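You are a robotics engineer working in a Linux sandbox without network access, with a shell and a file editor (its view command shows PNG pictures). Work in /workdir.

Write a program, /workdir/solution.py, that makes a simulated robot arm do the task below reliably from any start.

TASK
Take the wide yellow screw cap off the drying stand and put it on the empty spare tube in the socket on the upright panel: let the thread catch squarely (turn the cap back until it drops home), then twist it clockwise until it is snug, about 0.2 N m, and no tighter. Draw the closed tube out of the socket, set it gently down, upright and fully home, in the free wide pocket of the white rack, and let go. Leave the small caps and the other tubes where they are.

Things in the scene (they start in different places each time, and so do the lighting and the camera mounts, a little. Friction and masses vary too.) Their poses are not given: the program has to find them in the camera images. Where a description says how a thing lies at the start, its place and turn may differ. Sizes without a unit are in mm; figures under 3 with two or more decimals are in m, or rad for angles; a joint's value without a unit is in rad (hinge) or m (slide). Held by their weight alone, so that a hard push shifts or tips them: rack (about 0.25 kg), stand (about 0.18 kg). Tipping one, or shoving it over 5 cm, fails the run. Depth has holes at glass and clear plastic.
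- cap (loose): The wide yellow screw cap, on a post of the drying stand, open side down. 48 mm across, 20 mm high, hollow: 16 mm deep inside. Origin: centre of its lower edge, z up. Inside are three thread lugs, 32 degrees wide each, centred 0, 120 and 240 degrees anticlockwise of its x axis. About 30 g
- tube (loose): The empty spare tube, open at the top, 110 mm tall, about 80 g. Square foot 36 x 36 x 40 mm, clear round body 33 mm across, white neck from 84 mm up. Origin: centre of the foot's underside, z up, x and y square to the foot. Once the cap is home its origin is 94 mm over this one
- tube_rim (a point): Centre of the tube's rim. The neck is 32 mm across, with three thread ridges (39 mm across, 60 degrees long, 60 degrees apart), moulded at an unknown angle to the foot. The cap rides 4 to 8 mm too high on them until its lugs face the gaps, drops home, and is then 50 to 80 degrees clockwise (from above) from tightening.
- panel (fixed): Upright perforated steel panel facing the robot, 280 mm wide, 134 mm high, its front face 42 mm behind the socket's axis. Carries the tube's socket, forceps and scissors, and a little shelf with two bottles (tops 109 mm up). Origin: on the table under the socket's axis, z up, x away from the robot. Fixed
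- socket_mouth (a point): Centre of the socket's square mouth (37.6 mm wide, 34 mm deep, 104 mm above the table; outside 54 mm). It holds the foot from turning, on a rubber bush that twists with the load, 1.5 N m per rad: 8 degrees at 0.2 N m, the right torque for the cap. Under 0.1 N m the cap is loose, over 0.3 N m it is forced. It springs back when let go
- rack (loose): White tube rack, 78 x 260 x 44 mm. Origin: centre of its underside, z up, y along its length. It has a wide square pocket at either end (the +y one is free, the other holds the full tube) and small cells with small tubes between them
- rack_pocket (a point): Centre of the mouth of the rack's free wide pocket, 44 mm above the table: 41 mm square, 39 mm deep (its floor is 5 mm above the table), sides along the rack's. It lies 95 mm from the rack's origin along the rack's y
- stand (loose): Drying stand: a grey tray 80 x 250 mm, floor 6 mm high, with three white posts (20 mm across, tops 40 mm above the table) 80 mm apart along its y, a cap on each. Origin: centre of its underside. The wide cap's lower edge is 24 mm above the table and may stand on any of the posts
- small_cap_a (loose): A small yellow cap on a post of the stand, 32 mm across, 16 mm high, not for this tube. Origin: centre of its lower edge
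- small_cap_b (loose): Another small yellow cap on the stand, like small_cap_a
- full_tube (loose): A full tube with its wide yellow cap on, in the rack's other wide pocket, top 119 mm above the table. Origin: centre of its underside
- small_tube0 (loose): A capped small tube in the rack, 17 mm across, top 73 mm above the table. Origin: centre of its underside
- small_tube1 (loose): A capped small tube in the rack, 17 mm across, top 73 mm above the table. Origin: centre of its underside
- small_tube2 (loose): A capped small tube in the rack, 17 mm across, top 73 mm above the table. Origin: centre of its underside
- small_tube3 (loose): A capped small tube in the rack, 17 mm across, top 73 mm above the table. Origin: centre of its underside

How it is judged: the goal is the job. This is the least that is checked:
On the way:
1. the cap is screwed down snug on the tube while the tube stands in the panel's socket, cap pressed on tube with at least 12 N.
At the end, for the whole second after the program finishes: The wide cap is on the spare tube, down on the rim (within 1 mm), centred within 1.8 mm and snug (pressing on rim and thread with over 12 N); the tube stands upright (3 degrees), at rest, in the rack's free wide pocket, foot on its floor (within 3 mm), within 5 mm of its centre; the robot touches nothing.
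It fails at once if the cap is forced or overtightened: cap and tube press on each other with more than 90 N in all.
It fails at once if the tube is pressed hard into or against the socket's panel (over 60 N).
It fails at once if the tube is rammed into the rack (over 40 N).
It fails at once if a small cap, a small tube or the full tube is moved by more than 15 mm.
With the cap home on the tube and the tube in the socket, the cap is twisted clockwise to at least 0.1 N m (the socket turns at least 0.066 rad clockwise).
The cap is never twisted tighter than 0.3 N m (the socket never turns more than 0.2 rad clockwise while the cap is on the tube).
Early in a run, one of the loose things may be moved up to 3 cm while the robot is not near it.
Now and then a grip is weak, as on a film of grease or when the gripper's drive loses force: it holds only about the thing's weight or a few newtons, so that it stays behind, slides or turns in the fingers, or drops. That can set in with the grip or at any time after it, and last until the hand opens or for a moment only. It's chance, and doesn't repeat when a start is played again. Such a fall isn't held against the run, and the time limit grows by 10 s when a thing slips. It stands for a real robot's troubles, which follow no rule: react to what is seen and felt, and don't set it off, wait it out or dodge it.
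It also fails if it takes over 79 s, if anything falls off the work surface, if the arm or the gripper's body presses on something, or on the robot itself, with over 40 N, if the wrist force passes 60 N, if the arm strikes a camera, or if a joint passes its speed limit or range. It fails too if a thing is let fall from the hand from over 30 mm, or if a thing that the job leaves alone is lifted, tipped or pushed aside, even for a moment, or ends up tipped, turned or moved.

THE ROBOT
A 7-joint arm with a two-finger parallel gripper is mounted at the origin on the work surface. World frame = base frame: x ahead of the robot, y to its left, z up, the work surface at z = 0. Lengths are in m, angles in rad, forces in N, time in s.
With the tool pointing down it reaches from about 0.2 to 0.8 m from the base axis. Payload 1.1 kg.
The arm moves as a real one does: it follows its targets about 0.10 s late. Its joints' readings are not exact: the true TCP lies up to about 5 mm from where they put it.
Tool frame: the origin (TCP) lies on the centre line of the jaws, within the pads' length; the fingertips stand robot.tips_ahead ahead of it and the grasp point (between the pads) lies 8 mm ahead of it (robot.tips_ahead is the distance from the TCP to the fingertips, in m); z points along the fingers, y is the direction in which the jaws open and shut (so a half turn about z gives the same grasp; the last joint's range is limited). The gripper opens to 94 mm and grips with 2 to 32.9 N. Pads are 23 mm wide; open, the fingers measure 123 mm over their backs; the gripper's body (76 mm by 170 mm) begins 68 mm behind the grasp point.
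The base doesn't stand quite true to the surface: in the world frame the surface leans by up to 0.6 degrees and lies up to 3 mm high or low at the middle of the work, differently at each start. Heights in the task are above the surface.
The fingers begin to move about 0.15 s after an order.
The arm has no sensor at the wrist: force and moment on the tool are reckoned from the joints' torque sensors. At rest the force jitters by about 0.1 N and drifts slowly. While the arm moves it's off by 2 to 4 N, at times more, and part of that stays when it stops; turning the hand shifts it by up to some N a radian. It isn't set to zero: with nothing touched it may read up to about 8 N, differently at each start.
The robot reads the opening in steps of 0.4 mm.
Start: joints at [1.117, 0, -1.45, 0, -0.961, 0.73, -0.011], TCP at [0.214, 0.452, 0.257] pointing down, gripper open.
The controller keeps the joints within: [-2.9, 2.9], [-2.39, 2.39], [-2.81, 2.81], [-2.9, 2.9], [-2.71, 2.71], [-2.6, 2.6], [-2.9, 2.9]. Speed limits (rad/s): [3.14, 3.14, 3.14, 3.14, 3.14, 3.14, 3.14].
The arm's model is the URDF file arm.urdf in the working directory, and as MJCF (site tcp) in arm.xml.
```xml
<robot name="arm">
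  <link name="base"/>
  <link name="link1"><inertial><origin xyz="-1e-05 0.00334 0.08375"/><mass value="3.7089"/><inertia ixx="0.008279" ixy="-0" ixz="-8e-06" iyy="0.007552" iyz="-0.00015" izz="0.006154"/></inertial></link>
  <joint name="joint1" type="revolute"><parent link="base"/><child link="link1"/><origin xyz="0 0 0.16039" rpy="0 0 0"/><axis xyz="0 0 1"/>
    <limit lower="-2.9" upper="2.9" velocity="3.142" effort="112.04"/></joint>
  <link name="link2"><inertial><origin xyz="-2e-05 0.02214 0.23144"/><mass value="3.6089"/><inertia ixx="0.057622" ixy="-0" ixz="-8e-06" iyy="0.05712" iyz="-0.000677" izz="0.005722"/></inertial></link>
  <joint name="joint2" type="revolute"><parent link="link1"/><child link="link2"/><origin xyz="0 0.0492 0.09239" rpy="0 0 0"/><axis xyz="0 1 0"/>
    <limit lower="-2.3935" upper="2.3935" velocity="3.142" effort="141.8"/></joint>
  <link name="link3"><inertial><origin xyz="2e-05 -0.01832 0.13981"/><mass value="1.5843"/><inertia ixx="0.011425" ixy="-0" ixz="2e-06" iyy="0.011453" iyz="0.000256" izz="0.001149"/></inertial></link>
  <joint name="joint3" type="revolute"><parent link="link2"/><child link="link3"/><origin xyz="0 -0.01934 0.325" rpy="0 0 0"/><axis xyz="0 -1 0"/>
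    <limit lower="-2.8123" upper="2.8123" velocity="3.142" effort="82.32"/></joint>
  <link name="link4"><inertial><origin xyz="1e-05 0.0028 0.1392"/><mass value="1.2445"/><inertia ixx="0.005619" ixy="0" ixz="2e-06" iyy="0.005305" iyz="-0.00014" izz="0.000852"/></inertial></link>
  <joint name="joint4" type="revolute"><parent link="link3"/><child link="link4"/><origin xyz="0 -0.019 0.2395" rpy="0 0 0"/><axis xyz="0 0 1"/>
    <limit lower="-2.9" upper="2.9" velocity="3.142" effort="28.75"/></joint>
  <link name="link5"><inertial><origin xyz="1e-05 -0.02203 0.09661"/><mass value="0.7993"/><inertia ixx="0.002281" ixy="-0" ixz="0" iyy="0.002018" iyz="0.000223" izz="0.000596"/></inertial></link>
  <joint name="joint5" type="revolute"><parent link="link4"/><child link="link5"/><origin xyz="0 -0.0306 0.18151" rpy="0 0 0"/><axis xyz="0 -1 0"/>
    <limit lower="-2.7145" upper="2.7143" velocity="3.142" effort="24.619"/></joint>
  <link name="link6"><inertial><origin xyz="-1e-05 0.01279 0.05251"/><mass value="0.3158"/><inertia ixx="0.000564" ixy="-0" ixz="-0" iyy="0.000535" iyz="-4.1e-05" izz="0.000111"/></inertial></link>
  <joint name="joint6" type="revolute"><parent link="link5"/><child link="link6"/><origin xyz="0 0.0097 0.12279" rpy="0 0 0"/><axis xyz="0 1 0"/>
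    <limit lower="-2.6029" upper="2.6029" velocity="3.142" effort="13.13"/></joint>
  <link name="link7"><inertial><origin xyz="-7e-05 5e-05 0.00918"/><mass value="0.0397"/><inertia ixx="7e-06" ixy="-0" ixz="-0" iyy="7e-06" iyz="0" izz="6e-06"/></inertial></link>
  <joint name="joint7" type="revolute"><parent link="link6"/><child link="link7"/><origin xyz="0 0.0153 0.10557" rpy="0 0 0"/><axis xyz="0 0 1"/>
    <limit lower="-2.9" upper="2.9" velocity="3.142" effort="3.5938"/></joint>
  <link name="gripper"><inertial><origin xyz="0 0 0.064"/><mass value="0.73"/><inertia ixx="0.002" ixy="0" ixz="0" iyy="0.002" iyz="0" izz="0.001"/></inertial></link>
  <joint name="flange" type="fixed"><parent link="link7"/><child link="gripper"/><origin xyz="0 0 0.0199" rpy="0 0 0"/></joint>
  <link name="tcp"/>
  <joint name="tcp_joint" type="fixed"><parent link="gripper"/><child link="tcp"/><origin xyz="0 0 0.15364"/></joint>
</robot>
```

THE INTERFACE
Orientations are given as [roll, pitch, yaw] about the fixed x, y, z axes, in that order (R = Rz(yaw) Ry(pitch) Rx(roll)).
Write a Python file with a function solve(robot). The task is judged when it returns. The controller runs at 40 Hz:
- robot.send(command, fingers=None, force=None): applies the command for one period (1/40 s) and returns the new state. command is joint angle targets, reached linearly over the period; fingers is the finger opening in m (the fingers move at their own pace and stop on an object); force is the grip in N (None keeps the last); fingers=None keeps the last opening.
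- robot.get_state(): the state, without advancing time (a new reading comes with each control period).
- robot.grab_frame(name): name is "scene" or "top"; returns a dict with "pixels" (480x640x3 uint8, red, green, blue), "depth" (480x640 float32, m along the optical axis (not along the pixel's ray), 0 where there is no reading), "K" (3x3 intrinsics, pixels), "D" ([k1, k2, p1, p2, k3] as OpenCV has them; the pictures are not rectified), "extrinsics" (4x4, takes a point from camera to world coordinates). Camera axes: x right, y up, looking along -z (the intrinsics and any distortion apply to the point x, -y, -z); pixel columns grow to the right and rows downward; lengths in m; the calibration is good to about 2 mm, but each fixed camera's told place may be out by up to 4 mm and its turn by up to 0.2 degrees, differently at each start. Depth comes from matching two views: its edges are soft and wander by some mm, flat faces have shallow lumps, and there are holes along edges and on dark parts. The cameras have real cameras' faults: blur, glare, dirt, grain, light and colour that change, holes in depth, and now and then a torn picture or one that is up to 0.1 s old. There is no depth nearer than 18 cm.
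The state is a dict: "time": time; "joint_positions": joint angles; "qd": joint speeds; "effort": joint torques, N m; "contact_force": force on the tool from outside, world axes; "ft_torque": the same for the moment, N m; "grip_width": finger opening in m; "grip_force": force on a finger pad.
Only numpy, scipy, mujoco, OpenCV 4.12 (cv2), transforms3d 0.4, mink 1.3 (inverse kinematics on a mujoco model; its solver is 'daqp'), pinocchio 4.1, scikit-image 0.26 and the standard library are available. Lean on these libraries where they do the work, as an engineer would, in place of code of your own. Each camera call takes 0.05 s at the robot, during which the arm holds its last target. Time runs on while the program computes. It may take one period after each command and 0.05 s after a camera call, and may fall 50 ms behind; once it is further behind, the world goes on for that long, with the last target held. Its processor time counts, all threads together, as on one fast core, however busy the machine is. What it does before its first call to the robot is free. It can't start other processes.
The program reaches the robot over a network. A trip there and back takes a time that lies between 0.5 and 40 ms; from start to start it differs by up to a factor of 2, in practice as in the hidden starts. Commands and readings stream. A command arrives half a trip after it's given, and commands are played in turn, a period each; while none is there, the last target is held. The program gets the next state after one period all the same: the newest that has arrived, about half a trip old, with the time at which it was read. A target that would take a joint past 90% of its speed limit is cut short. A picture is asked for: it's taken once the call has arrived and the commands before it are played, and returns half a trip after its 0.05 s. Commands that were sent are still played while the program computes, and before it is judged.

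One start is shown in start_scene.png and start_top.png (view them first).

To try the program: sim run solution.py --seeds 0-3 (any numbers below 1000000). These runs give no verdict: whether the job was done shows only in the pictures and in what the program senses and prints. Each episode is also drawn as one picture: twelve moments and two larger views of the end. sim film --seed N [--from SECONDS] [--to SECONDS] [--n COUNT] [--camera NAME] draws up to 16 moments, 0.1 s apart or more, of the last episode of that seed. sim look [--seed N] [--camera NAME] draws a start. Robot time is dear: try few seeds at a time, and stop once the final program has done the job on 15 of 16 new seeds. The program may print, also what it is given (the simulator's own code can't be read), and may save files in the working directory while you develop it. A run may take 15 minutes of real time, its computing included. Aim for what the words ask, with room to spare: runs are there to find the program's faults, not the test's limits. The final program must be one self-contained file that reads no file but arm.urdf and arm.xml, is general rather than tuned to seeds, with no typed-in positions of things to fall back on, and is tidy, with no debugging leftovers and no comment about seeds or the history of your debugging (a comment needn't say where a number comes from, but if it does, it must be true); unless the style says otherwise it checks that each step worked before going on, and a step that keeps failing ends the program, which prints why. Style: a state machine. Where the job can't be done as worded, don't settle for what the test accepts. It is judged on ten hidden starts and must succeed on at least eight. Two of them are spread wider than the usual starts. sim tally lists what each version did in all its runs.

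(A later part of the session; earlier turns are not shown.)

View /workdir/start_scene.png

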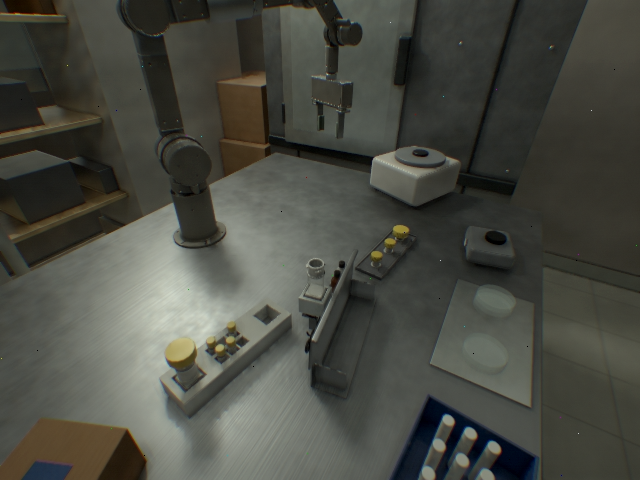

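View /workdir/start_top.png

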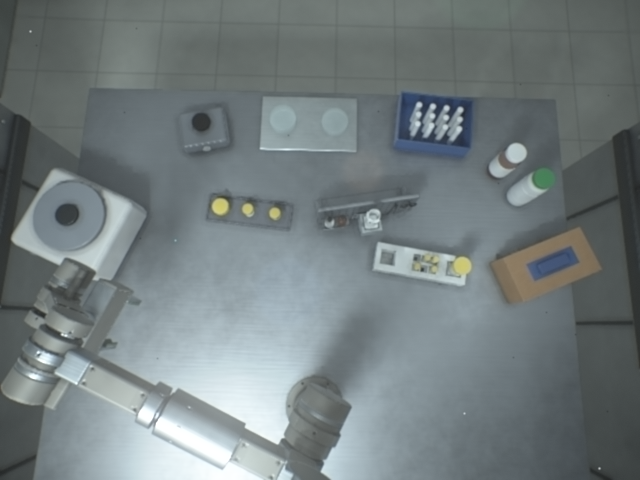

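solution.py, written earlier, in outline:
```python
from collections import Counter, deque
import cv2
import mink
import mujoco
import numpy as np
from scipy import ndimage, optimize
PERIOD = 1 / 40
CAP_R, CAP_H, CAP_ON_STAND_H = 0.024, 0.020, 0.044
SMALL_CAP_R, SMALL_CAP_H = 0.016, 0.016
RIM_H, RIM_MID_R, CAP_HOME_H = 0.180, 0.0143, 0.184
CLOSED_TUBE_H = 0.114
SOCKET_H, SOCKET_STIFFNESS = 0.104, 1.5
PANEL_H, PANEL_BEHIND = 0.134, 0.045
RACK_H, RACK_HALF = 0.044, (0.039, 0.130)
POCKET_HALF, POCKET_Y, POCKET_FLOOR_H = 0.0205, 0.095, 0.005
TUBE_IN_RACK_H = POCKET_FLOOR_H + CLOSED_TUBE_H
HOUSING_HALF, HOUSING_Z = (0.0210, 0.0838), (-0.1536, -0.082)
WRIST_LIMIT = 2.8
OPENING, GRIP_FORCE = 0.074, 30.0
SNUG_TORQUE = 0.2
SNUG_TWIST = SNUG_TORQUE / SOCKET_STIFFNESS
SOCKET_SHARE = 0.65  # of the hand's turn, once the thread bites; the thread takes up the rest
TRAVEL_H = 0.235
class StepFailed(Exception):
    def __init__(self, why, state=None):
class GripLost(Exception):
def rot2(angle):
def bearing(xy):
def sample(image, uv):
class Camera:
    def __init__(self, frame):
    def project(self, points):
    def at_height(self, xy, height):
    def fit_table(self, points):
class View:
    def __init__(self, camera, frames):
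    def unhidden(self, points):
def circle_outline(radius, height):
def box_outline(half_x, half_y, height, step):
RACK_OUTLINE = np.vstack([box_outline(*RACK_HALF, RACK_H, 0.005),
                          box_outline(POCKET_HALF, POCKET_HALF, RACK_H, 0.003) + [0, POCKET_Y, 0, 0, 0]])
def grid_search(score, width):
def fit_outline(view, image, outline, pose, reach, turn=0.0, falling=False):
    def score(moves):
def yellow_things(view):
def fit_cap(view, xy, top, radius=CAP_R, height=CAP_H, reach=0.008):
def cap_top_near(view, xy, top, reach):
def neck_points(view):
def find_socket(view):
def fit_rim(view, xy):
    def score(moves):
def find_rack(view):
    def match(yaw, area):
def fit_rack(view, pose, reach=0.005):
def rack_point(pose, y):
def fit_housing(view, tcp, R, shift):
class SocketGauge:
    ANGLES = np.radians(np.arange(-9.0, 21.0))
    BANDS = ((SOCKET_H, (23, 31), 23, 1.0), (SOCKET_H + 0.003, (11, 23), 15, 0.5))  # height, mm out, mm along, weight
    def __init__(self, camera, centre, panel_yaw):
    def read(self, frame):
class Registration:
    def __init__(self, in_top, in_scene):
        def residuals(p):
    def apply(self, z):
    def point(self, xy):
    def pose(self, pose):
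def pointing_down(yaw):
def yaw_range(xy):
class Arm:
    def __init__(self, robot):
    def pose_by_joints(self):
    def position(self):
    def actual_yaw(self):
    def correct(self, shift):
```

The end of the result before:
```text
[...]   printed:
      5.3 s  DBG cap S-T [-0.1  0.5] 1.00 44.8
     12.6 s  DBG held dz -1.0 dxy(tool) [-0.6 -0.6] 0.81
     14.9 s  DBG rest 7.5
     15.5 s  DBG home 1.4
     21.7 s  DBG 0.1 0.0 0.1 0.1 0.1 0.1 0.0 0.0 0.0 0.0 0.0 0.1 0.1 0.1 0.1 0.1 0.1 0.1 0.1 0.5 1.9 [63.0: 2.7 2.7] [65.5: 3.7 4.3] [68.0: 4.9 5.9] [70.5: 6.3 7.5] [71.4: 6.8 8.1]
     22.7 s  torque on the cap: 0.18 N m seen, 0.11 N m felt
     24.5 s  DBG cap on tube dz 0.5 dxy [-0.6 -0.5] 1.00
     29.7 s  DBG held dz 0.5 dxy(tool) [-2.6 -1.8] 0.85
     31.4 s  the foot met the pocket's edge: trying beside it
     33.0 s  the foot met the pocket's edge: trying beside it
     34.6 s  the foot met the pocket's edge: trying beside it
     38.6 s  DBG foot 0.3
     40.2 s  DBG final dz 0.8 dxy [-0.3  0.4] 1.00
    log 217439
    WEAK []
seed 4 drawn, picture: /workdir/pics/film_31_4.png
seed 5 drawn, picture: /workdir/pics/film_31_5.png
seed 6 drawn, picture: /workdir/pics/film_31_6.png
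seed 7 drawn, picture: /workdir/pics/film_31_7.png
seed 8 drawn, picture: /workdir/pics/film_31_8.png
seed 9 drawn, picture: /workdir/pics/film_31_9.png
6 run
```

```bash
cd /workdir; cat > t10.py <<'E'
import pickle,glob,time
from solution import *
np.set_printoptions(precision=1,suppress=True,linewidth=250)
ims=[]
for f in sorted(glob.glob('data/tw_*')):
    cam,(u,v),rim,yaw,rec=pickle.load(open(f,'rb'))
    x,y=cv2.initInverseRectificationMap(cam.K,cam.D,np.eye(3),np.eye(3),(640,480),cv2.CV_32FC1);rays=(np.dstack([x,y,np.ones_like(x)])@cam.R.T)[v-50:v+50,u-50:u+50]
    def pts(d):
        P=rays*d[...,None]+cam.origin;h=P[...,2]-cam.at_height(rim,0)[2];return (P[...,:2]-rim)@rot2(yaw),h
    def meas(d):
        xy,h=pts(d);m=(d>0)&(h>.072)&(h<.098)&(abs(xy).max(-1)<.04);p=xy[m];out=[]
        for n in ((0,-1),(-1,0)):
            n=np.array(n,float);t=np.array([-n[1],n[0]]);a=0;off=0
            for it in range(4):
                q=p@rot2(-a);g=q@n-.027-off;s=q@t;k=(abs(g)<(.007 if it<1 else .004))&(abs(s)<.021)
                if k.sum()<10: a=np.nan;break
                c=np.polyfit(s[k],g[k],1);a+=c[0];off+=c[1]
            out+=[np.degrees(a),k.sum()]
        return out
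    print(f)
    for r in rec[::2] if '2082' in f else rec:
        M=np.array([meas(d) for d in r['depth']])
        print('%5s %5.1f %6.3f'%(r['tag'],np.degrees(rec[0]['yaw']-r['yaw']),r['mz']),M[:,0],M[0,1],M[:,2],M[0,3])
    row=[]
    for d in (rec[1]['depth'][0],rec[1]['depth'][1],rec[2]['depth'][0],rec[8]['depth'][0],rec[-2]['depth'][0]):
        D=d-np.mean([x for r in rec[1:4] for x in r['depth']],0)
        row.append(cv2.resize(cv2.applyColorMap(np.clip(128+D*2e4,0,255).astype(np.uint8),cv2.COLORMAP_TURBO)[20:80,20:80],None,fx=5,fy=5,interpolation=0))
    ims.append(np.hstack(row))
cv2.imwrite('a.png',np.vstack(ims))
E
python t10.py
```

View /workdir/a.png

```text
data/tw_208292.pkl
  ref   0.0  0.144 [1.6 6.7 4.1] 80.0 [  2.5 -15.4   1.1] 13.0
 free  20.0  0.099 [1.9 4.1 0.4] 77.0 [  3.5  -1.7 -11.8] 12.0
 free  40.0  0.447 [15.9 18.  17. ] 72.0 [-45.3 -10.5 -18.5] 25.0
    t  46.0  0.526 [21.1 21.6 21.8] 69.0 [  nan   nan -47.5] 0.0
    t  52.0  0.599 [31.3 27.1 24.4] 64.0 [-55.3   nan   nan] 49.0
    t  58.0 -0.158 [2.2 2.3 0.5] 81.0 [-1.9 -1.6  nan] 10.0
    t  64.0 -0.047 [0.8 2.9 2.7] 84.0 [ nan -4.7  nan] 9.0
    t  70.0 -0.091 [ 5.4  0.  -0.8] 74.0 [nan nan nan] 9.0
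    t  76.1 -0.065 [ 5.8  3.5 -1.4] 73.0 [ nan -2.5  nan] 8.0
    t  82.1 -0.147 [1.4 2.1 3.2] 84.0 [ -5.2 -16.   -5.2] 12.0
    t  88.0 -0.067 [0.5 1.3 1. ] 77.0 [-14.9  -0.7   nan] 14.0
    t  94.0 -0.049 [ 2.9 -0.8  3.2] 75.0 [-5.6  1.8  nan] 12.0
    t 100.0 -0.125 [5.7 3.7 3. ] 75.0 [-5.   nan -5.3] 12.0
    t 106.1 -0.225 [-0.3  4.8  2.1] 83.0 [-0.8  nan -2.5] 13.0
 grip 106.1 -0.190 [4.9 2.7 1. ] 81.0 [nan nan nan] 8.0
   t2 111.1 -0.132 [3.7 0.9 3.1] 81.0 [-5.4 -2.3  nan] 11.0
   t2 116.0 -0.126 [0.1 2.6 1.1] 76.0 [ nan -5.2  0.3] 7.0
data/tw_208964.pkl
  ref   0.0  0.397 [2.5 0.1 3.3] 142.0 [-12.9  -0.2 -19.2] 25.0
 free  10.0  0.345 [1.7 3.2 1.1] 138.0 [-18.4 -18.8  -0.9] 26.0
 free  20.0  0.375 [1.7 2.1 2.3] 138.0 [-4.1  2.4 -2.9] 13.0
 free  30.0  0.396 [0.3 6.1 3.2] 145.0 [  1.6 -21.5 -17.2] 13.0
 free  40.0  0.412 [0.8 1.5 1.5] 138.0 [ 0.2 -0.9 -0.1] 12.0
    t  43.0  0.438 [2.8 2.4 0.4] 140.0 [ -7.4   nan -14.2] 19.0
    t  46.0  0.357 [1.6 3.4 2.8] 132.0 [ 1.2 -0.9  nan] 12.0
    t  49.0  0.420 [3.5 1.9 0.4] 141.0 [-13.7 -14.7   0.1] 19.0
    t  52.0  0.455 [2.7 3.1 3.4] 139.0 [-14.8  -3.5  -4.3] 19.0
    t  55.0  0.374 [2.2 3.7 1.1] 137.0 [ -1.5 -17.    3.9] 15.0
    t  58.0  0.364 [2.5 0.5 2.9] 134.0 [-16.8  12.    2.6] 26.0
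    t  61.0  0.404 [0.7 1.8 2.8] 136.0 [  0.3  -3.1 -16.2] 12.0
    t  64.0  0.406 [1.1 2.  3.3] 137.0 [ -6.1   nan -13.4] 18.0
    t  67.0  0.385 [2.3 5.6 4.5] 132.0 [ -8.  -10.5  -3.3] 19.0
    t  70.0  0.460 [4.5 1.2 6.2] 127.0 [ -4.4  -2.8 -20.4] 18.0
    t  73.0  0.505 [5.1 5.1 5.8] 127.0 [-13.4  -5.8   7.2] 28.0
    t  76.0  0.529 [6.9 6.3 7.7] 137.0 [-23.1  -7.5 -15.2] 26.0
    t  79.0  0.575 [10.8  9.6 10.7] 132.0 [-10.7 -15.  -13.2] 26.0
    t  82.0  0.576 [10.3 11.4 11.3] 127.0 [-11.7  -8.6 -21.5] 26.0
    t  85.0  0.656 [13.9 10.5 10.9] 129.0 [-19.5  -4.4 -10. ] 29.0
    t  88.0  0.704 [14.6 11.7 13.9] 120.0 [-14.4 -23.8 -29.5] 25.0
    t  91.0  0.758 [14.4 14.7 14.3] 126.0 [-22.1 -28.3 -16.8] 31.0
  rel  91.3  0.332 [2.  1.6 1.2] 141.0 [ -2.1 -14.7   4.5] 16.0
 grip  91.3  0.331 [2.8 1.8 2.4] 139.0 [  6.7 -35.3 -17.7] 15.0
   t2  93.6  0.360 [1.8 2.9 5.1] 136.0 [ 3.  -6.6 -3.9] 13.0
   t2  96.0  0.367 [4.3 4.8 6.2] 132.0 [-16.7 -12.6 -13.7] 28.0
   t2  98.5  0.441 [4.6 5.9 4.7] 136.0 [-28.   -3.3  -0.3] 26.0
   t2 101.0  0.503 [7.  6.  6.6] 138.0 [-11.   -4.5 -16.3] 27.0
  rel 101.1  0.386 [1.2 0.9 2.5] 140.0 [ -5.1 -27.6 -24.8] 15.0
data/tw_211331.pkl
  ref   0.0  0.247 [2.9 3.2 3.8] 151.0 [-27.7   0.2  -3.2] 33.0
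 free   9.8  0.212 [1.2 3.  4.4] 155.0 [ nan  5.7 10.4] 8.0
 free  19.8  0.189 [4.3 4.  3.9] 155.0 [-12.6  -6.    1.6] 23.0
 free  29.8  0.210 [1.5 1.5 1.7] 149.0 [ nan -5.2  3.1] 9.0
 free  39.8  0.240 [3.7 3.6 5.2] 151.0 [ nan -1.9 -7. ] 9.0
    t  42.8  0.259 [6.1 3.6 3.2] 153.0 [-18.3  -2.6 -13.7] 31.0
    t  45.8  0.293 [6.4 3.2 3.4] 157.0 [-14.8  -5.3   2.6] 31.0
    t  48.8  0.376 [3.  5.3 3.5] 145.0 [nan 5.9 2.1] 9.0
    t  51.8  0.392 [3.9 3.4 2.1] 161.0 [-9.3  1.5  nan] 23.0
    t  54.8  0.449 [3.9 7.4 3.4] 155.0 [  nan -26.6  -0.3] 9.0
    t  57.8  0.427 [1.1 3.2 4.8] 153.0 [ 2.4 -0.6 -1.2] 16.0
    t  60.8  0.273 [1.9 3.9 4. ] 153.0 [ 2.6 -2.8  nan] 13.0
    t  63.9  0.508 [5.2 4.5 4.9] 149.0 [  nan -27.2 -14.1] 9.0
  rel  64.0  0.489 [2.3 1.1 3.3] 151.0 [5.2 nan nan] 14.0
 grip  64.0  0.494 [2.6 2.  3.8] 159.0 [-21.8  -4.6   1.2] 28.0
   t2  66.5  0.533 [4.2 3.1 3.4] 147.0 [-3.1 -4.9  0.4] 13.0
   t2  69.0  0.552 [3.4 2.7 4.1] 151.0 [ -2.   -1.2 -26.3] 15.0
   t2  71.6  0.570 [5.6 6.4 4.6] 155.0 [  nan -25.9 -19.5] 8.0
   t2  74.1  0.573 [6.7 6.  8.3] 159.0 [-20.1 -12.2 -15.8] 26.0
  rel  74.1  0.473 [2.2 1.5 2. ] 156.0 [-21.2  -5.9  -9.7] 25.0
```

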